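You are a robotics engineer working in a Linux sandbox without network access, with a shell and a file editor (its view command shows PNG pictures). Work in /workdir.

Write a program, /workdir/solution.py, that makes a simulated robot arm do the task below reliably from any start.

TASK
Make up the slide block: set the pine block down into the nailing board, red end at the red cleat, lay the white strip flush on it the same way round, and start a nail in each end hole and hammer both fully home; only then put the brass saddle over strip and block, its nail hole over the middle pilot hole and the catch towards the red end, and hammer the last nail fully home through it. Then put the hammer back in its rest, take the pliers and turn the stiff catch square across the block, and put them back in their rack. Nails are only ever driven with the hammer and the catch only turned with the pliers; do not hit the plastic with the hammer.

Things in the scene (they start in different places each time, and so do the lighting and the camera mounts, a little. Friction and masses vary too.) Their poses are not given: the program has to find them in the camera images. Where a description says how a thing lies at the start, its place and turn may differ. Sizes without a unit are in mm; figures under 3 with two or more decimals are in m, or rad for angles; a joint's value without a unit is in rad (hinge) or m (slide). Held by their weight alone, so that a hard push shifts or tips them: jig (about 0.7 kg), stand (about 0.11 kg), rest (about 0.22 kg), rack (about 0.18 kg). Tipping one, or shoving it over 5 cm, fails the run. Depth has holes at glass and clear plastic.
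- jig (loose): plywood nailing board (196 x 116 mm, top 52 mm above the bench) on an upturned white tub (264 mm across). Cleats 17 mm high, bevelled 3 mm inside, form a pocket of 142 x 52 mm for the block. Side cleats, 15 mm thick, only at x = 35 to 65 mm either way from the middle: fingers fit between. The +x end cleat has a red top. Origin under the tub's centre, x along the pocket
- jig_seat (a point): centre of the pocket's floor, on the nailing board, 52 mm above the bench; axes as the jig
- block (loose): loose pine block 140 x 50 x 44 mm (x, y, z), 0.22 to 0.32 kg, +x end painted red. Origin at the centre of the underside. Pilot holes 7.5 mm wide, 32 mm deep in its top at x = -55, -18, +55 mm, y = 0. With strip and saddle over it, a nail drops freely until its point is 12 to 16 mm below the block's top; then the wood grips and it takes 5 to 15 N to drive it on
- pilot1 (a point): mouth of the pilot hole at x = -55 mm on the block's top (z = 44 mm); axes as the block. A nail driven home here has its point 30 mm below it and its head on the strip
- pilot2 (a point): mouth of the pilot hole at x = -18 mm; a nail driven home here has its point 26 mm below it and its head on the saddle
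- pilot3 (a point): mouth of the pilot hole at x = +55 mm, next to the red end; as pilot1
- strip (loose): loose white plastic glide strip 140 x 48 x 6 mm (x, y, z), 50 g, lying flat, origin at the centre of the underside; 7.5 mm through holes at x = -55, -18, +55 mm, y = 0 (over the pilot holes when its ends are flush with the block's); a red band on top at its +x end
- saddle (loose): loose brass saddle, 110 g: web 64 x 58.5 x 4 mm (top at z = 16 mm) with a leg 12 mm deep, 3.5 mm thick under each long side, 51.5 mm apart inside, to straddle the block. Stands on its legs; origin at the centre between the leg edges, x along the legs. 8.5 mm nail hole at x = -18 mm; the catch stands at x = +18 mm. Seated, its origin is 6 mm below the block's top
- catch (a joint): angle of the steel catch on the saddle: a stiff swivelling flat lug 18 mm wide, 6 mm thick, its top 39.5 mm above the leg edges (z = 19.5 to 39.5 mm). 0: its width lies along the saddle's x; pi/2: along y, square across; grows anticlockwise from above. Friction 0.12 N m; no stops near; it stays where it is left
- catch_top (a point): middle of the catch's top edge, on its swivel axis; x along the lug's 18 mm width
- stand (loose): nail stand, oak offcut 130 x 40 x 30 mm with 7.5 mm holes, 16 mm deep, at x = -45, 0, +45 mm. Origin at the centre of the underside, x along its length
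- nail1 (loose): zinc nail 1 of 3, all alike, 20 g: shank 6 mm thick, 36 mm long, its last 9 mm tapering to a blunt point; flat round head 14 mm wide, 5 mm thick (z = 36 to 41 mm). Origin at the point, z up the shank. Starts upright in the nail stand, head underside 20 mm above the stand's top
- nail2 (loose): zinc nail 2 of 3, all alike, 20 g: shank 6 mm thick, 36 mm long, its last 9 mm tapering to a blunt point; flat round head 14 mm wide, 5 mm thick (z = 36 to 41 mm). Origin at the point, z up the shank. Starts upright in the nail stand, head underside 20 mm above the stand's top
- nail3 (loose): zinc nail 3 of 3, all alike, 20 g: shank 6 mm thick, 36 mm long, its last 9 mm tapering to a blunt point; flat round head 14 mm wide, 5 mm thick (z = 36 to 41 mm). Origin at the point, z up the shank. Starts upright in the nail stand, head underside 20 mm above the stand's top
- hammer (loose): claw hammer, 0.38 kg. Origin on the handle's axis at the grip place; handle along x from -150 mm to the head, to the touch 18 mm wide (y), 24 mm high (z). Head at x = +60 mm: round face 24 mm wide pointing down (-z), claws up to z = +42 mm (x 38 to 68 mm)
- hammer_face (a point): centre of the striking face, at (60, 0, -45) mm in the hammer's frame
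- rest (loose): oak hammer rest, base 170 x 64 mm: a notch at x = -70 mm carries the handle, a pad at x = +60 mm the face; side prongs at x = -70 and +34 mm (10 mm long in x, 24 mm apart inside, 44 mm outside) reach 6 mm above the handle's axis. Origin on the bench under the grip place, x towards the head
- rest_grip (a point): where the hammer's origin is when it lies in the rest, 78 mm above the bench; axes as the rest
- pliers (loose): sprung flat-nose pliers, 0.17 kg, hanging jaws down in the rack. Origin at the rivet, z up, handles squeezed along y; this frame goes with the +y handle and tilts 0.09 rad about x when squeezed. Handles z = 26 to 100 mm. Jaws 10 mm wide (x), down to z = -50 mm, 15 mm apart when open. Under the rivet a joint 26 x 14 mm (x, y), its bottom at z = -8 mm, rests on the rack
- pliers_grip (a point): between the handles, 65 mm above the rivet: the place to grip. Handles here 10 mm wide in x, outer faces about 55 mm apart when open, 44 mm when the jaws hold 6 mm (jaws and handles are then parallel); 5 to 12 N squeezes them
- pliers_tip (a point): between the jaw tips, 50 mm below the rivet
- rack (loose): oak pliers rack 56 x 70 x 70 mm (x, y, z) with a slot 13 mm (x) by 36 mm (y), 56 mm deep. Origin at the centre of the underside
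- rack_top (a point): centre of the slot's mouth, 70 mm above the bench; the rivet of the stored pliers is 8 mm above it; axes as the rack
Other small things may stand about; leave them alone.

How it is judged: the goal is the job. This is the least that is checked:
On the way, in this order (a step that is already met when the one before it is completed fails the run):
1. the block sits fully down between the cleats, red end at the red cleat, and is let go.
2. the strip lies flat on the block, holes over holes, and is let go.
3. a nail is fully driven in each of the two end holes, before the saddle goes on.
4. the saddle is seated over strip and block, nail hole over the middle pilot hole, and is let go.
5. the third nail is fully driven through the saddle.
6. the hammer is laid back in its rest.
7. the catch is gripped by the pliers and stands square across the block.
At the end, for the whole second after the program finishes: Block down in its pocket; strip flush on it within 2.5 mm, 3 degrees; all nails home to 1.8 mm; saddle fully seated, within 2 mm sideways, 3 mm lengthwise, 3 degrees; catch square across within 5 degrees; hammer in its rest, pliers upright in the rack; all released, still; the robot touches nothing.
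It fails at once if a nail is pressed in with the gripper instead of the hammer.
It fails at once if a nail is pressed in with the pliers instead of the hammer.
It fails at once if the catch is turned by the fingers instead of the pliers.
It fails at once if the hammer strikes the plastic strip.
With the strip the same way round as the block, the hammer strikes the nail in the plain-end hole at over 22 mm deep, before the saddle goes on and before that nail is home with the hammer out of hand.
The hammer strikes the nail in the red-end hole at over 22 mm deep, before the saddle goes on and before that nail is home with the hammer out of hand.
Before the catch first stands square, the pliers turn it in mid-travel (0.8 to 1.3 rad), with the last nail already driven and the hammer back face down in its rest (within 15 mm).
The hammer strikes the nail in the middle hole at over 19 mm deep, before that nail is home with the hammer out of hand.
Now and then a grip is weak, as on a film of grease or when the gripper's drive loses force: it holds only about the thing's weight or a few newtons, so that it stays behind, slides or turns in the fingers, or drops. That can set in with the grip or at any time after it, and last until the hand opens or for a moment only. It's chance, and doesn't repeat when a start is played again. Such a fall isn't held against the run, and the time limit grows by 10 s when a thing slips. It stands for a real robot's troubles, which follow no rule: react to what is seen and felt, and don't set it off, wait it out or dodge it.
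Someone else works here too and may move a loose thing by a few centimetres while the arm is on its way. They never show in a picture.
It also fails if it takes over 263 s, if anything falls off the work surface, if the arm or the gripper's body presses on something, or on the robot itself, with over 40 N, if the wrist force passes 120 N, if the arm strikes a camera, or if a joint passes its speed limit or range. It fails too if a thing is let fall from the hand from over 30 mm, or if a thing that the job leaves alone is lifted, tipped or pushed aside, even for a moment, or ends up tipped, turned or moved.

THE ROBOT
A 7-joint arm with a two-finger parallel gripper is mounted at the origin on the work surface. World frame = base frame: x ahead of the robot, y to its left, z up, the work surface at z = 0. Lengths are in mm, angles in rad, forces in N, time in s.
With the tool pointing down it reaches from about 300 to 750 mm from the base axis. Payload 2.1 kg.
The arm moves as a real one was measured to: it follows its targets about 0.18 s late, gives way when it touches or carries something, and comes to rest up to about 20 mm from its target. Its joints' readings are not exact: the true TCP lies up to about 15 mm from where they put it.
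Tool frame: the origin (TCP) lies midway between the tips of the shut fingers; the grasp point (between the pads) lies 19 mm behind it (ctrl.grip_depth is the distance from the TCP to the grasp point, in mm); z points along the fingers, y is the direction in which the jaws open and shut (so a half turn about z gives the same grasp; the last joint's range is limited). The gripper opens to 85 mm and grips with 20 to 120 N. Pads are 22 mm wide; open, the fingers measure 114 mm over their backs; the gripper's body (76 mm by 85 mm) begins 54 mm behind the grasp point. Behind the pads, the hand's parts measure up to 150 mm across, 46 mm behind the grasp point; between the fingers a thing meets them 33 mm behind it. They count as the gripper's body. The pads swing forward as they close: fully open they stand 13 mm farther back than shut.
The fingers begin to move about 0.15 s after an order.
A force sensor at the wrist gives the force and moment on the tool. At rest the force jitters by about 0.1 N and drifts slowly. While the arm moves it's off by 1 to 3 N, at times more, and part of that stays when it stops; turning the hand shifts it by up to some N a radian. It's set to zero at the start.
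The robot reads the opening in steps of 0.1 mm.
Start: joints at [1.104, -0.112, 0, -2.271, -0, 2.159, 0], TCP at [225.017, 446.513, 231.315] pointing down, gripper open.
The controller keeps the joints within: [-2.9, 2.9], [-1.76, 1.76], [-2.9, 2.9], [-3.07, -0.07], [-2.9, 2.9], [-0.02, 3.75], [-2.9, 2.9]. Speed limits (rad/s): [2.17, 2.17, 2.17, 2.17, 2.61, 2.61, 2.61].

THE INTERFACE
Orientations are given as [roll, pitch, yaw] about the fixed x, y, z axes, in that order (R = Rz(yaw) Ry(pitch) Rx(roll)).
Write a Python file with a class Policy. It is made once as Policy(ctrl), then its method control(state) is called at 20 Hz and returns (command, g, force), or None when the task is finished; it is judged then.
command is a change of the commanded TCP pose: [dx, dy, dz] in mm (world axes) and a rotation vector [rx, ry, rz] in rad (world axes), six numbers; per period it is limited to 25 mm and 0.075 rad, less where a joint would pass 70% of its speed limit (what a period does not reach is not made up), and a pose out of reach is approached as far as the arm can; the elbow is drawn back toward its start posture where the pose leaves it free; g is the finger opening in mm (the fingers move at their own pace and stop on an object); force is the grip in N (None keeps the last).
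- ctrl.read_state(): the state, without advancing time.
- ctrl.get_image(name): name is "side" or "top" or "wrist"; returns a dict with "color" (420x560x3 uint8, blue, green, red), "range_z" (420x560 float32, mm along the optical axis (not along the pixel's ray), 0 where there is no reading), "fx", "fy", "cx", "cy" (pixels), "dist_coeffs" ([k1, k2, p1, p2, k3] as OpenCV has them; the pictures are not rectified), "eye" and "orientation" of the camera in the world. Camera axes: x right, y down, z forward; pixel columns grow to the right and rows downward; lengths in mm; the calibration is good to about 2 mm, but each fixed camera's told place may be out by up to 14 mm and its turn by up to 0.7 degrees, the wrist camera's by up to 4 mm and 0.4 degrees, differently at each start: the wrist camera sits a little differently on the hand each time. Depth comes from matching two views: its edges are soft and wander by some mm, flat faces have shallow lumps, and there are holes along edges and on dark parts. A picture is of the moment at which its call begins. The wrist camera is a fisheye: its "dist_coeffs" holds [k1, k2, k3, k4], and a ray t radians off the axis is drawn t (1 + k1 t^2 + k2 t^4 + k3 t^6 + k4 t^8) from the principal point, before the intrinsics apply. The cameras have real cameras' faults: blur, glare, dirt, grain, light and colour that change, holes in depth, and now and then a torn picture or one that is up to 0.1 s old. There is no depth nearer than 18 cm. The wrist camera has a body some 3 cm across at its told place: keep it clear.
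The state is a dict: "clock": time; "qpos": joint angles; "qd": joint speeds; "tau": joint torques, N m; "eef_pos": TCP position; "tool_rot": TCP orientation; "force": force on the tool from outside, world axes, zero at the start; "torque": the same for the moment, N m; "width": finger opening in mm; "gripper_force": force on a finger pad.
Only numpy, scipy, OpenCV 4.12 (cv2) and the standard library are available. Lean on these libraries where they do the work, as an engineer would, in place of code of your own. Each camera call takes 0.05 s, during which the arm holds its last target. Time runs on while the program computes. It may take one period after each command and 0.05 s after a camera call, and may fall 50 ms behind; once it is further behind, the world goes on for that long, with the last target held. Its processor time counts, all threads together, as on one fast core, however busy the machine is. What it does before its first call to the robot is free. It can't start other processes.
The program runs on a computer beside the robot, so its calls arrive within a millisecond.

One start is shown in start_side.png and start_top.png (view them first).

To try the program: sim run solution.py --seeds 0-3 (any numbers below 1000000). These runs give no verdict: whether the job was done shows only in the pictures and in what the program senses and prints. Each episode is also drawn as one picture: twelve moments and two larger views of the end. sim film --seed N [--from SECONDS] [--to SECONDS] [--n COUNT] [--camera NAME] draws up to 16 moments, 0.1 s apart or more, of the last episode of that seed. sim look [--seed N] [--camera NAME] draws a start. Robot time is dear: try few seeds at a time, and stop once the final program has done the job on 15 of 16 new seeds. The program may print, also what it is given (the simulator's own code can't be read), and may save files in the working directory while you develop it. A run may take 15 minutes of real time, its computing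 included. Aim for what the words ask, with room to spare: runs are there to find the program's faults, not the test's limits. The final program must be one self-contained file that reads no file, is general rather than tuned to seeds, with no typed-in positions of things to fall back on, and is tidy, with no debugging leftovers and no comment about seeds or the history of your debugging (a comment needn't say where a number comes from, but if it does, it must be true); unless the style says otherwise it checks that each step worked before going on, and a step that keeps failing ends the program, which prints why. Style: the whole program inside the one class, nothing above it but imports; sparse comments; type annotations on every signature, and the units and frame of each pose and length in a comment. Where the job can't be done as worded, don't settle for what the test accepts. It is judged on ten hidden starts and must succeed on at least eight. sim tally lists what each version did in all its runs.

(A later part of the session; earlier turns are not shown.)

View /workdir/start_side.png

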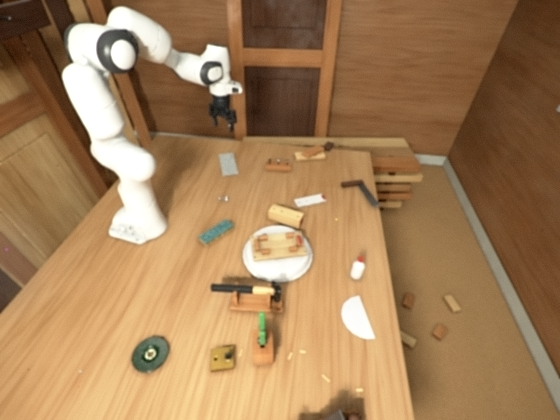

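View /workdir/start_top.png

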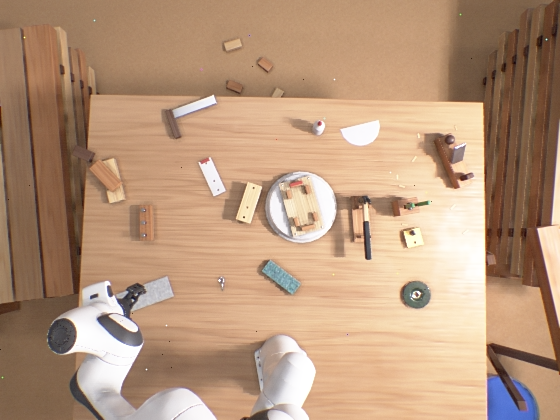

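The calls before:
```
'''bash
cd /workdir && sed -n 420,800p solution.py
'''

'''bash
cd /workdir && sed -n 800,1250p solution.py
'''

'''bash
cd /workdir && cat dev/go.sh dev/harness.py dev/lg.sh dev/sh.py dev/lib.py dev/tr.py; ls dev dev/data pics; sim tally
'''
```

```text
            cams = [self.camera(view.q, x) for view in views]
            out = [x[:14] / np.repeat([0.02, 2.2, 0.004, 0.002], [7, 3, 3, 1])]
            for view, cam in zip(views, cams):
                out += [(cam[2, :2] - view.bench[:2]) / 4e-4, [(cam[2, 3] - view.bench[3] * (1 + x[13])) / 0.15]]
            for i, k, top, seen in sights:
                eye, T, mark = cams[i][:3, 3], cams[i] @ seen, x[14 + 3 * k:17 + 3 * k]
                hit = eye + (T[:3, 3] - eye) * (top - eye[2]) / (T[2, 3] - eye[2])
                out += [(hit[:2] - mark[:2]) / (0.25 if names[k] in ("block", "strip") else 0.45),
                        [self.wrap(self.yaw(T) - mark[2]) / 0.005]]
            return np.concatenate(out)

        start = np.r_[self.calib, np.ravel([(*self.places[n][:2, 3], self.yaw(self.places[n])) for n in names])]
        scale = np.r_[np.repeat([0.01, 2, 0.004], [7, 3, 4]), np.tile([5, 5, 0.01], len(names))]
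        rough = least_squares(errors, start, x_scale=scale, max_nfev=3).x
        self.calib = least_squares(errors, rough, x_scale=scale, loss="cauchy", f_scale=2, max_nfev=10).x[:14]
        self.sense(self.ctrl.read_state())
        self.jump(self.hand)

    def station(self, x: float, y: float, z: float, yaw: float) -> ndarray:
        # Hand pose (mm, world) that puts the camera at x, y, z (mm, world).
        return self.pose(x, y, z, yaw) @ self.pose(*-self.mount[:3, 3])

    def survey(self) -> Generator:
        views, best = [self.level_look()], {}
        for station in self.STATIONS:
            yield from self.travel(self.station(*station))
            yield from self.settle()
            views.append(view := self.level_look())
            for name in ("jig", "block", "strip", "saddle", "stand", "rest", "rack"):
                if name == "rest":
                    T, score = self.match_depth(view, "stowed", self.pose(*view.cam[:2, 3]), 300, np.pi)
                else:
                    T, score = self.find(view, name, self.pose(*view.cam[:2, 3]), 300, np.pi / 2)
                score -= 0.1 * np.hypot(*(T - view.cam)[:2, 3]) / view.cam[2, 3]
                if score > best.get(name, (0.5,))[0]:
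                    best[name] = score, view, T
        for name in ("jig", "block", "strip", "saddle", "stand", "rest", "rack"):
            if name not in best:
                raise RuntimeError(f"the {name} was not found")
            self.places[name] = best[name][2]
        between = (self.places["block"] + self.places["strip"])[:2, 3] / 2
        yield from self.travel(self.station(*between, 280, 1.0))
        yield from self.settle()
        views.append(self.level_look())
        self.calibrate(views)
        for name, (_, view, T) in best.items():
            T = self.camera(view.q, self.calib) @ np.linalg.inv(view.cam) @ T
            self.places[name] = self.pose(*T[:2, 3], 0, self.yaw(T))
        self.places["hammer"] = self.places["rest"] @ self.pose(z=78)
        self.places["pliers"] = self.places["rack"] @ self.pose(z=78)
        for i, x in enumerate((-45, 0, 45)):
            self.places[f"nail{i + 1}"] = self.places["stand"] @ self.pose(x, 0, 14)
        points = np.vstack([self.apply(self.camera(view.q, self.calib), self.cloud(view, 3)) for view in views])
        points = points[(points[:, 2] > 20) & (abs(np.hypot(*points[:, :2].T) - 550) < 300)]
        points = points[KDTree(self.obstacles()[:, :2]).query(points[:, :2])[0] > 45]
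        self.clutter = points[KDTree(points).query_ball_point(points, 10, return_length=True) > 6]

    # ---------------------------------------------------------------- motion

    def sense(self, state: dict) -> None:
        self.state = state
        self.reading = self.frames(state["qpos"])[-1]  # mm, uncalibrated base frame
        self.links = self.frames(state["qpos"] + self.calib[:7])
        self.hand = self.links[-1]  # mm, world
        self.forces.append(np.array(state["force"]))
        self.pad_forces.append(state["gripper_force"])
        self.trail.append(self.hand)

    def jump(self, T: ndarray) -> None:
        # Sets the wanted hand pose (mm, world) with no speed attached to the change.
        self.goal, self.goals = T, deque([T] * 3, maxlen=3)

    def servo(self) -> ndarray:
        # The arm is a soft spring with joint friction: work out the joint torques the wanted motion needs and
        # put the command as far from the goal as gives them. Metres, rad and N m in here, world axes.
        si, qd, f = np.repeat([1e-3, 1], 3), self.state["qd"], self.FRICTION
        axes, joints = self.links[:7, :3, 2], self.links[:7, :3, 3]
        J, flange = (np.c_[np.cross(axes, self.apply(self.hand, (0, 0, z)) - joints) / 1e3, axes].T for z in (0, 173.4))
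        K = flange.T * np.repeat([390, 14.6], 3) @ flange + np.diag([40, 30, 50, 25, 35, 25, 10])
        D = flange.T * np.repeat([34.5, 1.9], 3) @ flange + np.diag([4, 6, 5, 5, 3, 2, 1])
        M = 6 * flange[:3].T @ flange[:3] + np.diag([0.8, 1.1, 0.8, 0.3, 0.22, 0.22, 0.15])
        inverse, null = np.linalg.pinv(J), np.linalg.svd(J)[2][-1]
        self.elbow += 0.2 * (null * (qd @ null) - self.elbow)  # joint speeds of the elbow's drift
        self.load += 0.3 * (np.clip(-self.state["force"][2], 0, 5) - self.load)
        path = [*self.goals, self.goal]
        v0, v1, v2 = (si * self.gap(b, a) / self.DT for a, b in zip(path, path[1:]))
        error, slip = si * self.gap(path[0], self.hand) + 0.015 * v0, v0 - J @ qd
        if not self.touching:
            rate = (0.5 + 0.3 * (abs(qd) < 0.004)) / (1 + (np.linalg.norm(v1[:3]) / 0.13) ** 2)
            self.trim = np.clip(self.trim + self.DT * rate * f * np.clip(inverse @ error / 0.003, -1, 1), -f, f)
        idle = K @ null  # torque that the command has no say over
        self.trim -= 0.1 * idle * (idle @ self.trim) / (idle @ idle)
        torque = (f * np.tanh((inverse @ (v2 + 6 * error + 0.6 * slip) + 2 * self.elbow) / 0.003)
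                  + inverse @ v2 * (1.4, 0.4, 1.3, 0.2, 0.2, 0.1, 0.07)
                  + D @ inverse @ (0.7 * v1 + 0.3 * v2) + M @ inverse @ (v2 - v1) / self.DT
                  + J[2] * (1.7 + self.load) + (-0.3, 0, -0.27, 0, -0.1, -0.15, -0.03) + self.trim)
        step = (si * (self.gap(self.goal, self.hand) - self.gap(self.command, self.reading)) - 0.02 * v2
                + J @ np.linalg.solve(K, torque) + 0.25 * error + 0.06 * slip)
        step /= max(1, np.linalg.norm(step[:3]) / 0.0245, np.linalg.norm(step[3:]) / 0.073,
                    abs(inverse @ step).max() / 0.068)
        step /= si
        self.command = self.nudge(self.command, step)
        self.goals.append(self.goal)
        return step

    def wait(self, seconds: float) -> Generator:
        for _ in range(round(seconds / self.DT)):
            yield
            name = self.held
            if name and (self.state["width"] < self.hold_width - 4 or max(self.pad_forces) < 0.02):
                self.places[name], self.held, self.least_force = self.hand @ self.grip, None, 0
                self.astray.add(name)
                raise RuntimeError(f"the {name} slipped out of the fingers")
            if max(self.pad_forces) < self.least_force:
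                raise RuntimeError(f"the grip on the {name} is weak")

    def ramp(self, length: float, speed: float, accel: float) -> ndarray:
        # Share of a smooth move done after each period (mm, mm/s, mm/s^2).
        length = max(length, 0.01)
        speed = min(speed, np.sqrt(length * accel))
        cruise, start = (np.ones(int(np.ceil(t / self.DT))) for t in (length / speed, speed / accel))
        rate = np.convolve(np.convolve(cruise, start), (1, 2, 3, 3, 2, 1))
        return np.cumsum(rate) / rate.sum()

    def obstacles(self) -> ndarray:
        # High points of everything but the held thing (mm, world).
        return np.vstack([self.clutter] + [self.apply(T, self.shape(name).peaks)
                                           for name, T in self.places.items() if name != self.held])

    def clear_height(self, a: ndarray, b: ndarray) -> float:
        # Lowest TCP height (mm, world) at which hand and load pass from a to b (mm, world).
        hang, radius = 0.0, 75.0
        if self.held:
            solids = self.shape(self.held).solids
            low = self.apply(self.grip, solids.transpose(0, 2, 1)).reshape(-1, 3)
            hang = max(0.0, -low[:, 2].min(), -self.grip[2, 3])
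            radius = max(radius, np.hypot(*low[:, :2].T).max() + 35)
        points = self.obstacles()
        distance = KDTree(np.linspace(a[:2], b[:2], 40)).query(points[:, :2])[0]
        return max(points[distance < radius, 2].max(initial=10) + hang + 22,
                   points[distance < 140, 2].max(initial=0) - 35)

    def move(self, goal: ndarray, speed: float = 400, over: float = -np.inf) -> Generator:
        # To a hand pose (mm, world), crossing at no less than the height `over` (mm, world).
        start = self.goal
        a, b = start[:3, 3], goal[:3, 3]
        yaws = [self.wrap(self.yaw(T) - bearing) + bearing for T in (start, goal)
                for bearing in [np.arctan2(T[1, 3], T[0, 3])]]
        tilts = [Rotation.from_matrix((self.pose(yaw=-yaw) @ T)[:3, :3]).as_rotvec()
                 for yaw, T in zip(yaws, (start, goal))]
        up, down = max(over - a[2], 0), max(over - b[2], 0)
        way = b - a + (0, 0, down - up)
        length = max(np.linalg.norm(way), 330 * abs(yaws[1] - yaws[0]), 500 * np.linalg.norm(tilts[1] - tilts[0]))
        rise, cross, fall = self.ramp(up, 250, 700), self.ramp(length, speed, 800), self.ramp(down, 250, 700)
        fall = fall if down else np.ones(1)
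        cross = np.r_[np.zeros(np.argmax(up * (1 - rise) < 15)), cross]
        fall = np.r_[np.zeros(np.argmax(length * (1 - cross) < 15)), fall]
        for i in range(max(map(len, (rise, cross, fall)))):
            r, c, f = (s[min(i, len(s) - 1)] for s in (rise, cross, fall))
            self.goal = (self.pose(*(a + c * way + (0, 0, r * up - f * down)), yaws[0] + c * (yaws[1] - yaws[0]))
                         @ self.twist(np.r_[0, 0, 0, tilts[0] + c * (tilts[1] - tilts[0])]))
            yield from self.wait(self.DT)

    def within_reach(self, T: ndarray) -> ndarray:
        # A viewing pose (mm, world) drawn in to where the arm still moves well.
        radius = np.hypot(*T[:2, 3])
        return self.nudge(T, np.r_[T[:2, 3] * (np.clip(radius, 330, 745) / radius - 1), 0, 0, 0, 0])

    def travel(self, goal: ndarray) -> Generator:
        far = np.hypot(*(goal - self.goal)[:2, 3]) > 15
        yield from self.move(goal, over=self.clear_height(self.goal[:3, 3], goal[:3, 3]) if far else -np.inf)

    def lift(self, height: float, speed: float = 200) -> Generator:
        # Straight up by a height (mm).
        self.touching = False
        yield from self.move(self.pose(z=height) @ self.goal, speed)

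    def settle(self, tolerance: float = np.inf) -> Generator:
        # Until the hand is still and sideways within a tolerance (mm) of its goal, or for as long as that may take.
        for _ in range(8 if np.isinf(tolerance) else 30):
            yield from self.wait(self.DT)
            error, drift = self.gap(self.goal, self.hand), self.gap(self.hand, self.trail[0])
            if (np.linalg.norm(drift[:3]) + 100 * np.linalg.norm(drift[3:]) < 0.5
                    and np.hypot(*error[:2]) + 40 * np.linalg.norm(error[3:]) < tolerance):
                return

    def lower(self, goal: ndarray, speed: float, limit: float) -> Generator:
        # Down to a hand pose (mm, world) at a speed (mm/s), making up any side step at the outset.
        # Stops and returns True if pushed back with more than the limit (N).
        start, rest = self.goal, np.mean(self.forces, axis=0)[2]
        way = self.gap(goal, start)
        down, side = self.ramp(abs(way[2]), speed, 500), self.ramp(np.hypot(*way[:2]), 150, 500)
        for i in range(max(len(down), len(side)) + 3):
            done = way * side[min(i, len(side) - 1)]
            done[2] = way[2] * down[min(i, len(down) - 1)]
            self.goal = self.nudge(start, done)
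            yield from self.wait(self.DT)
            if self.forces[-1][2] - rest > limit:
                self.jump(self.pose(z=self.hand[2, 3] - self.goal[2, 3]) @ self.goal)
                self.touching = True
                return True
        return False

    def fingers(self, opening: float) -> Generator:
        # To an opening (mm), or until they stop on something.
        self.opening = opening
        yield from self.wait(0.2)
        widths = deque(maxlen=3)
        for _ in range(40):
            yield from self.wait(self.DT)
            widths.append(self.state["width"])
            if len(widths) == 3 and np.ptp(widths) < 0.25:
                return

    # ---------------------------------------------------------------- finding things

    def shift(self, name: str, T: ndarray) -> float:
        # Records a thing's pose (mm, world) and returns how far it moved (mm). What lies on it moves along.
        old, moved = self.places[name], self.apart(T, self.places[name])
        reach = {"jig": 100, "stand": 65, "rest": 30, "rack": 30}.get(name, 0) if moved > 2.5 else 0
        for other, P in self.places.items():
            if other == name or (other != self.held and P[2, 3] > 5 and np.hypot(*(P - old)[:2, 3]) < reach):
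                self.places[other] = T @ np.linalg.inv(old) @ P
        return moved

    def approach(self, name: str, above: ndarray) -> Generator:
        # Brings the hand to a pose (mm) in a thing's frame, following the thing if it has been moved.
        # Returns the view from there.
        for _ in range(5):
            yield from self.travel(self.within_reach(self.places[name] @ above))
            yield from self.settle()
            for _ in range(2):
                view = self.look()
                T, score = self.find(view, name, self.places[name], 72, 0.5)
                if score > 0.65:
                    break
            else:
                yield from self.search(name)
                continue
            if self.shift(name, T) < 6:
                return view
        raise RuntimeError(f"the {name} could not be made out")

    def overlook(self, T: ndarray) -> Generator:
        # Returns a view from high above a pose (mm, world).
        yield from self.travel(self.within_reach(self.station(*T[:2, 3], 380, np.arctan2(T[1, 3], T[0, 3]) / 2)))
        yield from self.settle()
        return self.look()

    def search(self, name: str) -> Generator:
        old = self.places[name]
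        T, score = self.find((yield from self.overlook(old)), name, old, 200, 0.9)
        if score < 0.65:
            self.astray.add(name)
            raise RuntimeError(f"the {name} is not to be seen")
        self.shift(name, T)

    def strays(self, view: SimpleNamespace, name: str) -> ndarray:
        # Depth points round where a thing was lost that belong to nothing else known (mm, world).
        points = self.apply(view.cam, self.cloud(view, 1) * (1 + self.calib[13]))
        points = points[(points[:, 2] > 3) & (np.hypot(*(points - self.places[name][:3, 3])[:, :2].T) < 230)]
        points = points[(points[:, 2] > 43) | (np.hypot(*(points - self.places["jig"][:3, 3])[:, :2].T) > 137)]
        for other, T in self.places.items():
            if other != name:
                local = self.apply(np.linalg.inv(T), points)[:, None]
                solids = self.shape(other).solids + (-3, 3)
                points = points[~((local > solids[..., 0]) & (local < solids[..., 1])).all(2).any(1)]
        return points

    def find_fallen(self, name: str) -> Generator:
        # Finds a flat-topped thing that has come down anywhere, level or leaning.
        view = yield from self.overlook(self.places[name])
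        points, cam, top = self.strays(view, name), view.cam, self.models[name].solids[0, 2, 1]
        random, best = np.random.default_rng(0), (0.65, None)
        for _ in range(4):
            if len(points) < 300:
                break
            seeds = points[random.integers(len(points), size=40)]
            patches = points[KDTree(points).query(seeds, 120)[1]]
            normals = np.linalg.svd(patches - patches.mean(1, keepdims=True), full_matrices=False)[2][:, 2]
            on = ((abs(points @ normals.T - (patches.mean(1) * normals).sum(1)) < 1.5)
                  & (np.linalg.norm(points[:, None] - seeds, axis=2) < 130))
            on = on[:, (on.sum(0) * (abs(normals[:, 2]) > 0.75)).argmax()]
            face, points = points[on], points[~on]
            normal = np.linalg.svd(face - face.mean(0), full_matrices=False)[2][2]
            lean = Rotation.align_vectors(normal * np.sign(normal[2]), (0, 0, 1))[0]
            plane = self.twist(np.r_[face.mean(0), lean.as_rotvec()])
            T, score = self.find(self.aim(view, np.linalg.inv(plane) @ cam), name, self.pose(z=-top), 48, np.pi / 2)
            if score > best[0] and (plane @ T)[2, 3] > -3:
                best = score, plane @ T
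        if best[1] is None or self.contrast(self.aim(view, cam), name, best[1]) < 0.06:
            raise RuntimeError(f"the {name} is lost or no longer lies face up")
        self.places[name] = best[1]

    def nail_at(self, view: SimpleNamespace, mouth: ndarray) -> ndarray | None:
        # Centre of the head's top of a nail in the hole with this mouth (mm, world), in the mouth's frame (mm).
        points = self.points_near(view, mouth @ self.pose(z=12), 30) + (0, 0, 12)
        around = np.hypot(*points[:, :2].T)
        ground = points[(abs(around - 14) < 3) & (abs(points[:, 2]) < 2.5), 2]
        points = points[(around < 13) & (abs(points[:, 2] - 21) < 18)]
        if len(points) < 30:
            return None
        top = points[points[:, 2] > np.percentile(points[:, 2], 75) - 2]
        centre = top.mean(0)
        core = top[np.hypot(*(top - centre)[:, :2].T) < 3.5, 2]
        if len(core) < 8 or np.ptp(top[:, :2], axis=0).max() > 19:
            return None
        return np.r_[centre[:2], np.median(core) - (np.median(ground) if len(ground) > 20 else 0)]

    def refine(self, view: SimpleNamespace, name: str) -> None:
        # Sharpens the pose of a part on the jig with this view and a second one, which must agree.
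        spread = (1.2, 1.2, 0, 0, 0, 0.015)
        A, a = self.match_edges(view, name, self.places[name], spread)
        for _ in range(3):
            B, b = self.match_edges(self.look(), name, self.places[name], spread)
            if min(a, b) > 0.5 and np.hypot(*(A - B)[:2, 3]) < 0.8:
                self.places[name] = self.nudge(A, self.gap(B, A) / 2)
                return
            A, a = B, b
        raise RuntimeError(f"the {name} is not where it was put")

    def inspect(self, name: str) -> Generator:
        # Backs off from a part just put on the jig and measures it.
        above = self.pose(20, 0, self.models[name].solids[0, 2, 1] + 62)
        yield from self.move(self.within_reach(self.places[name] @ above), over=self.goal[2, 3] + 45)
        yield from self.settle()
        for _ in range(2):
            view = self.look()
            T, score = self.find(view, name, self.places[name], 12, 0.15)
            top = T @ self.pose(z=self.models[name].solids[0, 2, 1])
            heights = [self.height_at(view, top @ self.pose(x, y), 4) - top[2, 3]
                       for x, y in ((-26, -15), (-26, 15), (0, -15), (0, 15))]
            if score > 0.65 and np.nanmax(np.abs(heights)) < 1.8:
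                self.places[name] = T
                self.refine(view, name)
                self.astray.discard(name)
                return
        self.astray.add(name)
        raise RuntimeError(f"the {name} does not sit fully down")

    # ---------------------------------------------------------------- handling

    def pick(self, name: str) -> Generator:
        # Comes down on a thing from above, takes hold of it and lifts it clear.
        x, z, width, _, force, clear = self.GRIPS[name.rstrip("123")]
        goal = self.places[name] @ self.pose(x, 0, z - self.pad_retreat(width))
        if (yield from self.lower(goal, 110, 8)) and self.hand[2, 3] > goal[2, 3] + 2.5:
            self.astray.add(name)
            raise RuntimeError(f"the fingers met something on the way to the {name}")
        self.opening, self.squeeze = width + 7, force
        yield from self.settle(1.0)
        self.touching = True
        for self.opening in np.arange(width + 4, width - 3, -1.5):
            yield from self.wait(self.DT)
        yield from self.fingers(self.PLIERS_AJAR if name == "pliers" else 0)
        if not -5 < self.state["width"] - width < 2.5:
            self.astray.add(name)
            raise RuntimeError(f"the fingers missed the {name}")
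        grip = np.linalg.inv(self.hand) @ self.places[name]
        pitch = np.arctan2(grip[0, 2], grip[2, 2])
        self.held, self.grip = name, self.twist((grip[0, 3], 0, grip[2, 3], 0, pitch, 0))
        self.hold_width, self.least_force = self.state["width"], 1.5 if name == "pliers" else 0.4 * force
        try:
            yield from self.lift(clear, 130)
            if self.check_grip(self.look()) > 4:
                raise RuntimeError(f"the {name} slides in the fingers")
        except RuntimeError:
            self.least_force = 0
            if self.held:
                self.jump(self.goal)
                yield from self.lower(goal, 60, 6)
                yield from self.release()
            self.places[name] = goal @ self.pose(-x, 0, self.pad_retreat(width) - z)
            raise
        if name not in self.HOLDERS:
            self.least_force = 0

    def release(self) -> Generator:
        name, self.held, self.least_force = self.held, None, 0
        T = self.hand @ self.grip
        self.places[name] = self.pose(*T[:3, 3], self.yaw(T))
```

```text
        self.places[name] = self.pose(*T[:3, 3], self.yaw(T))
        self.opening = self.GRIPS[name.rstrip("123")][3] - 4
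        for _ in range(30):
            yield
            if self.state["width"] > self.opening - 3:
                break
        self.touching = False

    def check_grip(self, view: SimpleNamespace) -> float:
        # Measures how the held thing sits in the fingers and returns how far it has moved there (mm).
        if self.held not in ("block", "strip", "saddle", "hammer"):
            return 0.0
        pinch, guess = self.pose(z=10), view.hand @ self.grip
        T, fit = self.match_edges(view, self.held, guess, (1.2, 0.8, 0.4, 0, 0.006, 0.008), True)
        slips = [(0, 0)] if fit > 0.75 else [(z, a) for z in (0, -7, -14) for a in np.arange(-4, 5) * 0.1]
        for z, a in slips:
            guess = view.hand @ pinch @ self.twist((0, 0, z, 0, a, 0)) @ np.linalg.inv(pinch) @ self.grip
            loose, better = self.match_edges(view, self.held, guess, (2.5, 0.6, 2.5, 0, 0.04, 0.006), True)
            change = abs(self.gap(loose, T))
            plain = change[2] > 4 or change[3:].max() > (0.015 if self.held == "hammer" else 0.08)
            if better > fit + 0.2 or (better >= fit and plain):
                T, fit = loose, better
        if fit < 0.5:
            return np.inf
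        moved = self.gap(np.linalg.inv(view.hand) @ T, self.grip)
        self.grip = self.nudge(self.grip, moved)
        return float(np.linalg.norm(moved[:3]) + 50 * np.linalg.norm(moved[3:]))

    def hand_for(self, T: ndarray, height: float = 0) -> ndarray:
        # Hand pose that holds the load a height (mm) above the pose T (mm, both in the same frame).
        return self.pose(z=height) @ T @ np.linalg.inv(self.grip)

    def short_of(self, T: ndarray) -> float:
        # How far the load still is above the pose T (mm, world).
        return float((self.hand @ self.grip - T)[2, 3])

    def fetch(self, name: str) -> Generator:
        # Picks up block, strip or saddle from wherever it lies.
        if self.held == name:
            return
        self.opening, top = self.GRIPS[name][3], self.models[name].solids[0, 2, 1]
        if name in self.astray:
            yield from self.find_fallen(name)
            self.astray.discard(name)
            yield from self.travel(self.pose(z=55) @ self.places[name] @ self.pose(z=top))
            yield from self.settle()
            T, fit = self.match_edges(self.look(), name, self.places[name], (1.5, 1.5, 0, 0, 0, 0.02))
            if fit > 0.6:
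                self.places[name] = T
        else:
            yield from self.approach(name, self.pose(12, 0, top + 58))
        yield from self.pick(name)

    def carry(self, name: str, above: ndarray) -> Generator:
        # Holds block, strip or saddle at a pose (mm, jig's frame) and returns the view. If the grip has become
        # too poor to place it with, sets it down to be picked up anew.
        yield from self.fetch(name)
        origin = self.places[name]
        view = yield from self.approach("jig", self.hand_for(above))
        if np.isinf(self.check_grip(view)) or self.grip[2, 2] < 0.95:
            self.grip = self.pose(*self.grip[:3, 3])
            yield from self.travel(self.hand_for(origin, 55))
            yield from self.lower(self.hand_for(origin, -3), 50, 4)
            yield from self.release()
            self.astray.add(name)
            raise RuntimeError(f"the {name} has turned in the fingers")
        return view

    def feel_in(self, seat: ndarray, speed: float, limit: float, swing: float) -> Generator:
        # Lowers the load to a pose (mm, world). If it catches, works it to and fro by up to `swing` (mm)
        # under light pressure until it drops.
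        yield from self.lower(self.hand_for(seat, -3), speed, limit)
        for t in np.arange(0, 3, self.DT):
            if self.short_of(seat) < 2:
                return
            reach = swing * min(1, 0.3 + t / 1.5)
            wiggle = self.pose(0.6 * reach * np.sin(3.1 * t), reach * np.sin(7 * t), 0, 0.012 * reach * np.sin(4.6 * t))
            self.goal = self.hand_for(seat @ wiggle, self.short_of(seat) - 3)
            yield from self.wait(self.DT)
        self.jump(self.hand)
        raise RuntimeError(f"the {self.held} will not go down")

    def take_tool(self, name: str) -> Generator:
        if self.held == name:
            return
        self.opening = self.GRIPS[name][3]
        if not (yield from self.in_holder(name)):
            raise RuntimeError(f"the {name} is not in the {self.HOLDERS[name]}")
        yield from self.pick(name)

    def in_holder(self, name: str) -> Generator:
        # Looks from above whether a tool is properly in its holder, and notes its pose if so.
        holder = self.HOLDERS[name]
        view = yield from self.approach(holder, self.pose(22, 0, 150 if name == "hammer" else 200))
        seat = self.places[holder] @ self.pose(z=78)
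        if name == "hammer":
            T = self.match_edges(view, name, seat, (2, 1.5, 0, 0, 0, 0.015))[0]
            errors = [self.height_at(view, T @ self.pose(x, 0, 12), 3) - 90 for x in (-70, -30, 15)]
        else:
            T, errors = seat, [self.height_at(view, seat @ self.pose(z=9), 3) - 87]
        self.places[name] = T
        return bool(np.isfinite(errors).any() and np.nanmax(np.abs(errors)) < 5)

    def stow(self, name: str) -> Generator:
        yield from self.take_tool(name)
        self.least_force, holder = 0, self.HOLDERS[name]
        aside, clear = (self.pose(35, -40, 128), 24) if name == "hammer" else (self.pose(35, 0, 142), 47)
        self.check_grip((yield from self.approach(holder, self.hand_for(aside))))
        seat = self.places[holder] @ self.pose(z=78)
        yield from self.move(self.hand_for(seat, clear), over=self.hand_for(aside)[2, 3])
        yield from self.settle(0.7)
        yield from self.feel_in(seat, 45, 4, 3)
        yield from self.release()
        yield from self.lift(40)
        if not (yield from self.in_holder(name)):
            raise RuntimeError(f"the {name} does not sit in the {holder}")

    # ---------------------------------------------------------------- the job

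    def seat_block(self) -> Generator:
        yield from self.carry("block", self.pose(z=102))
        seat = self.places["jig"] @ self.pose(z=52)
        yield from self.move(self.hand_for(seat, 22))
        yield from self.settle(1.0)
        yield from self.feel_in(seat, 35, 6, 3)
        yield from self.release()
        self.places["block"][2, 3] = 52
        yield from self.inspect("block")
        if self.apart(self.places["block"], seat) > 3.5 or self.contrast(self.look(), "block", seat) < 0:
            raise RuntimeError("the block is not in its pocket the right way round")

    def lay_strip(self) -> Generator:
        self.refine((yield from self.carry("strip", self.pose(65, 0, 122))), "block")
        seat = self.places["block"] @ self.pose(z=44)
        yield from self.move(self.hand_for(seat, 5), over=self.hand_for(seat, 20)[2, 3])
        yield from self.settle(0.4)
        yield from self.lower(self.hand_for(seat, -3), 15, 1.5)
        yield from self.release()
        self.places["strip"][2, 3] = 96
        yield from self.inspect("strip")
        if self.apart(self.places["strip"], seat) > 1.2:
            raise RuntimeError("the strip is not flush")

    def mouth(self, index: int) -> ndarray:
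        # Top of the hole in strip or saddle that a nail goes into (mm, world).
        cover, top = ("saddle", 16) if index == 2 else ("strip", 6)
        return self.places[cover] @ self.pose(self.HOLES[index], 0, top)

    def take_nail(self, name: str, x: float) -> Generator:
        # From the stand's hole at x (mm, stand's frame).
        self.opening = self.GRIPS["nail"][3]
        view = yield from self.approach("stand", self.pose(x + 20, 0, 108))
        hole = self.places["stand"] @ self.pose(x, 0, 30)
        head = self.nail_at(view, hole)
        if head is None or head[2] < 20:
            raise RuntimeError(f"{name} is not in the stand")
        T = self.match_edges(view, "nail", hole @ self.pose(*head[:2], -16), (0.7, 0.7, 0, 0, 0, 0))[0]
        lean = (np.linalg.inv(hole) @ T)[0, 3]
        self.places[name] = T
        yield from self.pick(name)
        self.grip[0, 3] -= lean if abs(lean) > 1 else 0

    def start_nail(self, index: int) -> Generator:
        name, cover = f"nail{index + 1}", "saddle" if index == 2 else "strip"
        if self.held != name:
            yield from self.take_nail(name, 45 * (index - 1))
        above = np.linalg.inv(self.places["jig"]) @ self.mouth(index) @ self.pose(8, 0, 16)
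        self.refine((yield from self.approach("jig", self.hand_for(above))), cover)
        mouth = self.mouth(index)
        for x, y in ((0, 0), (2, 0), (-2, 0), (0, 2), (0, -2), (4, 0), (-4, 0)):
            yield from self.move(self.hand_for(mouth @ self.pose(x, y), 4))
            yield from self.settle(0.5)
            # The point stops 6 mm inside the block, well short of where the wood grips.
            yield from self.lower(self.hand_for(mouth @ self.pose(x, y), 90 - mouth[2, 3]), 25, 2.5)
            if self.short_of(mouth) < -4:
                break
            self.touching = False
        else:
            raise RuntimeError(f"{name} does not enter its hole")
        yield from self.release()
        yield from self.move(self.within_reach(mouth @ self.pose(25, 0, 78)), over=self.goal[2, 3] + 35)
        yield from self.settle()
        for _ in range(2):
            if (head := self.nail_at(self.look(), mouth)) is not None and head[2] + mouth[2, 3] < 130:
                self.places[name] = mouth @ self.pose(*head[:2], head[2] - 41)
                return
        raise RuntimeError(f"{name} is not standing in its hole")

    def blow(self, home: ndarray, proud: float) -> Generator:
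        # Strikes a nail that stands `proud` (mm); `home` is the hammer's pose on it when driven (mm, world).
        # Returns how proud the hammer felt it afterwards (mm).
        self.touching = False
        yield from self.move(self.hand_for(home, proud + 20), 250)
        self.touching, lowest = True, np.inf
        for height in (19, 16, 11, 4, -3, -9, -12, -12, -12, -12):
            self.goal = self.hand_for(home, proud + height)
            yield from self.wait(self.DT)
            lowest = min(lowest, self.short_of(home))
        self.jump(self.hand_for(home, self.short_of(home)))
        return lowest

    def drive(self, index: int, head: ndarray) -> Generator:
        # `head` is the centre of the nail's top (mm, frame of its hole's mouth).
        home, proud = self.mouth(index) @ self.pose(*head[:2] / 2, 5) @ self.pose(-60, 0, 45), head[2] - 5
        yield from self.move(self.hand_for(home, proud + 6), over=self.hand_for(home, 32)[2, 3])
        yield from self.settle(1.2)
        # Blows follow only once a light touch has shown that the nail, not the plastic, is under the face.
        if not (yield from self.lower(self.hand_for(home, max(proud - 6, -3)), 25, 2)):
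            raise RuntimeError("the hammer does not find the nail")
        level = self.short_of(home)
        for _ in range(8):
            before, level = level, (yield from self.blow(home, level))
            if level < -2.5 or (level < 2 and before - level < 0.6):
                break
        yield from self.lift(15)

    def hammer_home(self, indices: Sequence[int]) -> Generator:
        yield from self.take_tool("hammer")
        for _ in range(4):
            view = yield from self.approach("jig", self.pose(50, -40, 176))
            if self.check_grip(view) > 12 or self.grip[2, 2] < 0.993:
                raise RuntimeError("the hammer has turned in the fingers")
            heads = {index: self.nail_at(view, self.mouth(index)) for index in indices}
            proud = [index for index, head in heads.items() if head is not None and head[2] > 5.8]
            if not proud and all(head is not None for head in heads.values()):
                for index in indices:
                    self.places[f"nail{index + 1}"] = self.mouth(index) @ self.pose(z=-36)
                return
            for index in proud:
                yield from self.drive(index, heads[index])
        raise RuntimeError("a nail will not go home")

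    def fit_saddle(self) -> Generator:
        view = yield from self.carry("saddle", self.pose(35, 0, 125))
        self.refine(view, "strip")
        seat = self.nudge(self.places["strip"], 0.5 * self.gap(self.places["block"], self.places["strip"]))
        seat[2, 3] = 90
        yield from self.move(self.hand_for(seat, 16), over=self.hand_for(seat, 28)[2, 3])
        yield from self.settle(0.4)
        yield from self.feel_in(seat, 18, 3, 2)
        yield from self.release()
        self.places["saddle"][2, 3] = 90
        yield from self.inspect("saddle")
        if np.hypot(*(self.places["saddle"] - seat)[:2, 3]) > 1.6:
            raise RuntimeError("the saddle's hole is not over the pilot hole")

    def see_catch(self) -> Generator:
        # With the pliers in hand: returns the catch's angle.
        view = yield from self.approach("jig", self.hand_for(self.pose(62, 0, 190)))
        self.refine(view, "saddle")
        return float(np.median([self.catch_angle(v) for v in (view, self.look(), self.look())]))

    def turn_catch(self) -> Generator:
        yield from self.take_tool("pliers")
        angle = yield from self.see_catch()
        rivet = self.places["saddle"] @ self.pose(18, 0, 74)
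        yield from self.move(self.hand_for(rivet @ self.pose(yaw=angle), 20), over=self.goal[2, 3])
        yield from self.settle(0.7)
        self.look()
        if (yield from self.lower(self.hand_for(rivet @ self.pose(yaw=angle)), 30, 2)):
            raise RuntimeError("the jaws landed on the catch")
        ajar, self.hold_width, self.squeeze, self.touching = self.hold_width, 30, 60, True
        for self.opening in np.arange(self.PLIERS_AJAR, 42, -1.5):
            yield from self.wait(self.DT)
        yield from self.fingers(0)
        bite, self.touching = self.state["width"], False
        self.look()
        yield from self.move(self.hand_for(rivet @ self.pose(yaw=np.pi / 2)), 250)
        yield from self.settle(0.6)
        self.look()
        twisted = self.state["width"] - bite
        yield from self.fingers(self.PLIERS_AJAR)
        self.hold_width = ajar
        yield from self.lift(26, 100)
        angle = yield from self.see_catch()
        if twisted > 0.8 or abs(angle - np.pi / 2) > 0.12:
            raise RuntimeError("the catch is not square")

    def recover(self) -> Generator:
        # Gets the hand clear after a setback. A tool goes back to be gripped anew.
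        self.jump(self.goal)
        self.least_force = 0
        if not self.held:
            yield from self.fingers(min(85, max(self.opening, self.state["width"] + 16)))
        yield from self.lift(25)
        if self.held in self.HOLDERS:
            yield from self.stow(self.held)

    def persist(self, step: Callable[..., Generator], *args: Any) -> Generator:
        for attempt in range(5):
            try:
                if attempt:
                    yield from self.recover()
                return (yield from step(*args))
            except RuntimeError as error:
                why = error
                print(f"{step.__name__}, try {attempt + 1}: {why}")
        raise RuntimeError(f"{step.__name__} keeps failing: {why}")

    def run(self) -> Generator:
        yield from self.persist(self.survey)
        yield from self.persist(self.seat_block)
        yield from self.persist(self.lay_strip)
        yield from self.persist(self.start_nail, 0)
        yield from self.persist(self.start_nail, 1)
        yield from self.persist(self.hammer_home, (0, 1))
        yield from self.persist(self.stow, "hammer")
        yield from self.persist(self.fit_saddle)
        yield from self.persist(self.start_nail, 2)
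        yield from self.persist(self.hammer_home, (2,))
        yield from self.persist(self.stow, "hammer")
        yield from self.persist(self.turn_catch)
        yield from self.persist(self.stow, "pliers")
```

```text
#!/bin/bash
# usage: go.sh seed... ; one logged development run per seed, four at a time
cd /workdir
one() { s=$1; cat solution.py dev/harness.py ${EXTRA:-} | sed "s#open('/workdir/dev/tag').read().strip()#'s$s'#" > dev/run_$s.py; rm -f dev/data/s$s.*; sim run dev/run_$s.py --seeds $s > dev/data/s$s.out 2>&1; rm dev/run_$s.py; }
export -f one
echo "$@" | tr ' ' '\n' | xargs -P ${PAR:-1} -I{} bash -c 'one {}'
for s in "$@"; do cat dev/data/s$s.out; done
# Appended to solution.py for development runs: logs calls, states and pictures.
import pickle as _pk, sys as _sys, os as _os, traceback as _tb, inspect as _ins
_Base = Policy
np.set_printoptions(precision=2, suppress=True, linewidth=200)
class _Ctrl:
    def __init__(s, c, owner): s.c, s.o = c, owner; s.grip_depth = c.grip_depth
    def read_state(s): return s.c.read_state()
    def get_image(s, n):
        st = s.c.read_state(); im = s.c.get_image(n); o = s.o
        f = _sys._getframe(); tag = []
        while f is not None:
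            if f.f_code.co_name not in ('get_image', 'look', 'control', 'w', 'run', 'persist') and isinstance(f.f_locals.get('self'), _Base): tag.append(f.f_code.co_name)
            f = f.f_back
        im2 = dict(im); im2['range_z'] = np.round(im['range_z'] * 20).clip(0, 65535).astype('u2')
        o._ims.append(dict(tag='/'.join(tag[::-1]), st=st, im=im2, calib=o.calib.copy(), places={k: v.copy() for k, v in o.places.items()}, held=o.held, grip=o.grip.copy()))
        o._say(f'#{len(o._ims) - 1} look', o._ims[-1]['tag'])
        return im
class Policy(_Base):
    def __init__(self, ctrl):
        self._log, self._ims, self._txt = [], [], []; self._c = ctrl; self._ended = False
        super().__init__(_Ctrl(ctrl, self))
    def _say(self, *a): self._txt.append('%6.2f ' % self.state['clock'] + ' '.join(str(x) for x in a))
    def _p(self, T): 
        r = Rotation.from_matrix(T[:3, :3]).as_euler('xyz'); return '[%.2f %.2f %.2f | %.3f %.3f %.3f]' % (*T[:3, 3], *r)
    def _fmt(self, a):
        if isinstance(a, np.ndarray) and a.shape == (4, 4): return self._p(a)
        if isinstance(a, tuple): return '(' + ' '.join(self._fmt(x) for x in a) + ')'
        if isinstance(a, (float, np.floating)): return '%.3g' % a if abs(a) < 10 else '%.2f' % a
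        if isinstance(a, SimpleNamespace) or callable(a) or isinstance(a, list): return '.'
        return str(a)
    def control(self, state):
        try: r = super().control(state)
        except Exception: self._say(_tb.format_exc()); print(_tb.format_exc()); r = None
        if r is not None:
            self._log.append((self.state, self.hand, self.goal, self.opening, self.trim.copy(), self.command))
            if state['clock'] > 255 and not self._ended: self._dump(); self._ended = True
            elif len(self._log) % 100 == 0: open(self._name() + '.txt', 'w').write('\n'.join(self._txt) + '\n')
        else: self._dump()
        return r
    def _name(self): return '/workdir/dev/data/' + open('/workdir/dev/tag').read().strip()
    def _dump(self):
        open(self._name() + '.txt', 'w').write('\n'.join(self._txt) + '\n')
        _pk.dump((self._log, self._ims), open(self._name() + '.pkl', 'wb'))
def _wrap(n):
    f = getattr(_Base, n)
    if _ins.isgeneratorfunction(f):
        def w(self, *a, **k):
            if n not in _QUIET: self._say('>', n, self._fmt(a))
            try: r = yield from f(self, *a, **k)
            except RuntimeError as e: self._say('!!', n, e); raise
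            if n in _QUIET:
                e = self.gap(self.hand, self.goal)
                self._say(' ', n, self._fmt(a), '->', self._fmt(r), 'z %.2f' % self.hand[2, 3], 'err', e[:3], e[3:] * 1000, 'F', self.forces[-1], 'w %.1f %.1f' % (self.state['width'], self.state['gripper_force']))
            return r
    else:
        def w(self, *a, **k):
            r = f(self, *a, **k)
            if n == 'calibrate': self._say('calib', self.calib * np.repeat([1e3, 1, 1e3], [7, 3, 4]), self._p(self.mount))
            elif n == 'check_grip': self._say('   grip', self.held, self._p(self.grip), self._fmt(r))
            elif not (n in ('match_depth', 'match_edges') and not self.calib.any()): self._say('  ', n, self._fmt(tuple(x for x in a if isinstance(x, str) or isinstance(x, np.ndarray) and n != 'find')), '->', self._fmt(r))
            return r
    w.__name__ = n; setattr(Policy, n, w)
_QUIET = ('lower', 'settle', 'fingers', 'release', 'blow', 'feel_in')
_SKIP = ('run', 'wait', 'move', 'travel', 'lift', 'persist')
for _n, _f in vars(_Base).items():
    if _ins.isgeneratorfunction(_f) and _n not in _SKIP or _n in ('calibrate', 'check_grip', 'match_depth', 'match_edges', 'find', 'height_at', 'catch_angle', 'nail_at', 'contrast'): _wrap(_n)
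#!/bin/bash
awk -v a=${2:-0} -v b=${3:-999} '$1+0>=a && $1+0<=b' /workdir/dev/data/s$1.txt | grep -v "match_depth\|contrast\|survey\|> approach" | sed 's/ -\?0.000 -\?0.000//g; s/  */ /g' | cut -c1-170
from lib import *
log,ims=load(sys.argv[1]); p=policy(ims); out=[]
for a in sys.argv[2:]:
    a=a.split(':'); i=int(a[0].rstrip('dr')); v=view(p,ims[i]); pts=[]
    for n,T in p.places.items():
        if n==p.held: T=v.hand@p.grip
        if np.hypot(*(T-v.hand)[:2,3])<160 and not (n=='block' and p.places['strip'][2,3]>50 and p.held!='strip'): pts+=outline(p,v,n,T,n==p.held)
    c,r=(np.array([275,190]),150) if len(a)==1 else (np.array([float(a[1]),float(a[2])]),float(a[3]))
    img=None
    if 'd' in a[0]:
        lo,hi=(float(a[4]),float(a[5])) if len(a)>4 else (-5,135)
        img=cv2.applyColorMap(np.clip((np.nan_to_num(v.height)-lo)/(hi-lo)*255,0,255).astype('u1'),cv2.COLORMAP_TURBO); img[np.isnan(v.height)]=0
    out.append(crop(v,c,r,640,pts if a[0][-1].isdigit() else (),'%d %s'%(i,ims[i]['tag']),img))
tile(out,3,'/workdir/m2.png')
import sys,pickle,time; sys.path.insert(0,'/workdir'); sys.path.insert(0,'/workdir/dev')
import numpy as np,cv2
from solution import Policy
from scipy.spatial.transform import Rotation as Ro
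from plot import plot
np.set_printoptions(precision=2,suppress=True,linewidth=200)
class Fake:
    grip_depth=18.7
    def read_state(s): return s.rec['st']
    def get_image(s,n): im=dict(s.rec['im']); im['range_z']=im['range_z'].astype('f4')/20; return im
def load(seed): return pickle.load(open(f'/workdir/dev/data/s{seed}.pkl','rb'))
def policy(ims):
    c=Fake(); c.rec=ims[0]; p=Policy(c); p.look(); return p
def view(p,rec):
    p.ctrl.rec=rec; p.calib=rec['calib'].copy(); p.places={k:v.copy() for k,v in rec['places'].items()}; p.held=rec['held']; p.grip=rec['grip'].copy(); p.sense(rec['st']); return p.look()
def tile(L,n,f='/workdir/m.png'):
    L=L+[L[0]*0]*(-len(L)%n); cv2.imwrite(f,np.vstack([np.hstack(L[i:i+n]) for i in range(0,len(L),n)]))
def crop(v,c,r,size=480,pts=(),txt='',img=None):
    s=size/2/r; M=np.array([[s,0,size/2-s*c[0]],[0,s,size/2-s*c[1]]]); im=cv2.warpAffine((v.color if img is None else img).clip(0,255).astype('u1'),M,(size,size),flags=cv2.INTER_CUBIC)
    for P,col in pts:
        for a in np.reshape(P,(-1,2)): cv2.circle(im,tuple((((a-c)*s+size/2)*16).astype(int)),12,col,-1,cv2.LINE_AA,4)
    cv2.putText(im,txt,(4,14),0,.5,(255,255,0),1); return im
def outline(p,v,name,T,inh=False):
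    name=name.rstrip('123'); L=p.models[name].lines; s=p.visible(v,name,T,inh); a=p.project(v,p.apply(T,L[:,::2])); return [(a[s],(0,200,0)),(a[~s,1],(0,0,255))]
from lib import *
log,ims=load(sys.argv[1]); a,b=float(sys.argv[2]),float(sys.argv[3])
I=[i for i,l in enumerate(log) if a<=l[0]['clock']<=b and i>2]; t=[log[i][0]['clock'] for i in I]
E=np.array([Policy.gap(log[i][1],log[i-3][2]) for i in I]); S=lambda k:np.array([log[i][0][k] for i in I])
plot(t,[('err',E[:,:3],(-3,3)),('rot',E[:,3:]*1000,(-10,10)),('z',[(log[i][1][2,3],log[i][2][2,3]) for i in I]),('F',S('force')),('M',S('torque')),('w',np.c_[S('width'),S('gripper_force'),[log[i][3] for i in I]]),('trim',[log[i][4] for i in I]),('qd',S('qd'),(-.06,.06))],h=200)
dev:
armsim.py
data
dyn.py
eye.py
go.sh
harness.py
kin.py
lg.sh
lib.py
plot.py
probe1.py
probe2.py
rp.py
servo.py
sh.py
t1.py
t2.py
t3.py
tr.py
tune.py
tune2.py
tune3.py
v1.py
v2.py
v3.py
v4.py
v5.py
v6.py
v7.py
v8.py

dev/data:
cal0.npy
p1.pkl
p2.pkl
s0.out
s0.pkl
s0.txt

pics:
film_1_0.png
film_2_0.png
film_3_0.png
film_4_0.png
film_5_0.png
film_7_0.png
film_8_0.png
look_1.png
look_10.png
look_11.png
look_12.png
look_13.png
look_14.png
look_15.png
look_16.png
look_2.png
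look_3.png
look_4.png
look_5.png
look_6.png
look_7.png
look_8.png
look_9.png
part_0_0.png
version 1, dev/probe1.py: 1 runs, on seeds 0; peak wrist force 1 N, highest fall 0 mm, largest shift of a thing to be left alone 0 mm
version 2, dev/probe2.py: 1 runs, on seeds 0; peak wrist force 3 N, highest fall 0 mm, largest shift of a thing to be left alone 0 mm
version 3, dev/run_0.py: 1 runs, on seeds 0; peak wrist force 16 N, highest fall 0 mm, largest shift of a thing to be left alone 0 mm
version 4, dev/run_0.py: 1 runs, on seeds 0; peak wrist force 10 N, highest fall 0 mm, largest shift of a thing to be left alone 0 mm
version 5, dev/run_0.py: 1 runs, on seeds 0; peak wrist force 11 N, highest fall 5 mm, largest shift of a thing to be left alone 0 mm
version 6, dev/run_0.py: 1 runs, on seeds 0; peak wrist force 0 N, highest fall 0 mm, largest shift of a thing to be left alone 0 mm
version 7, dev/run_0.py: 1 runs, on seeds 0; peak wrist force 7 N, highest fall 0 mm, largest shift of a thing to be left alone 0 mm
version 8, dev/run_0.py: 1 runs, on seeds 0; peak wrist force 33 N, highest fall 5 mm, largest shift of a thing to be left alone 0 mm
The program as it stands hasn't run.
```

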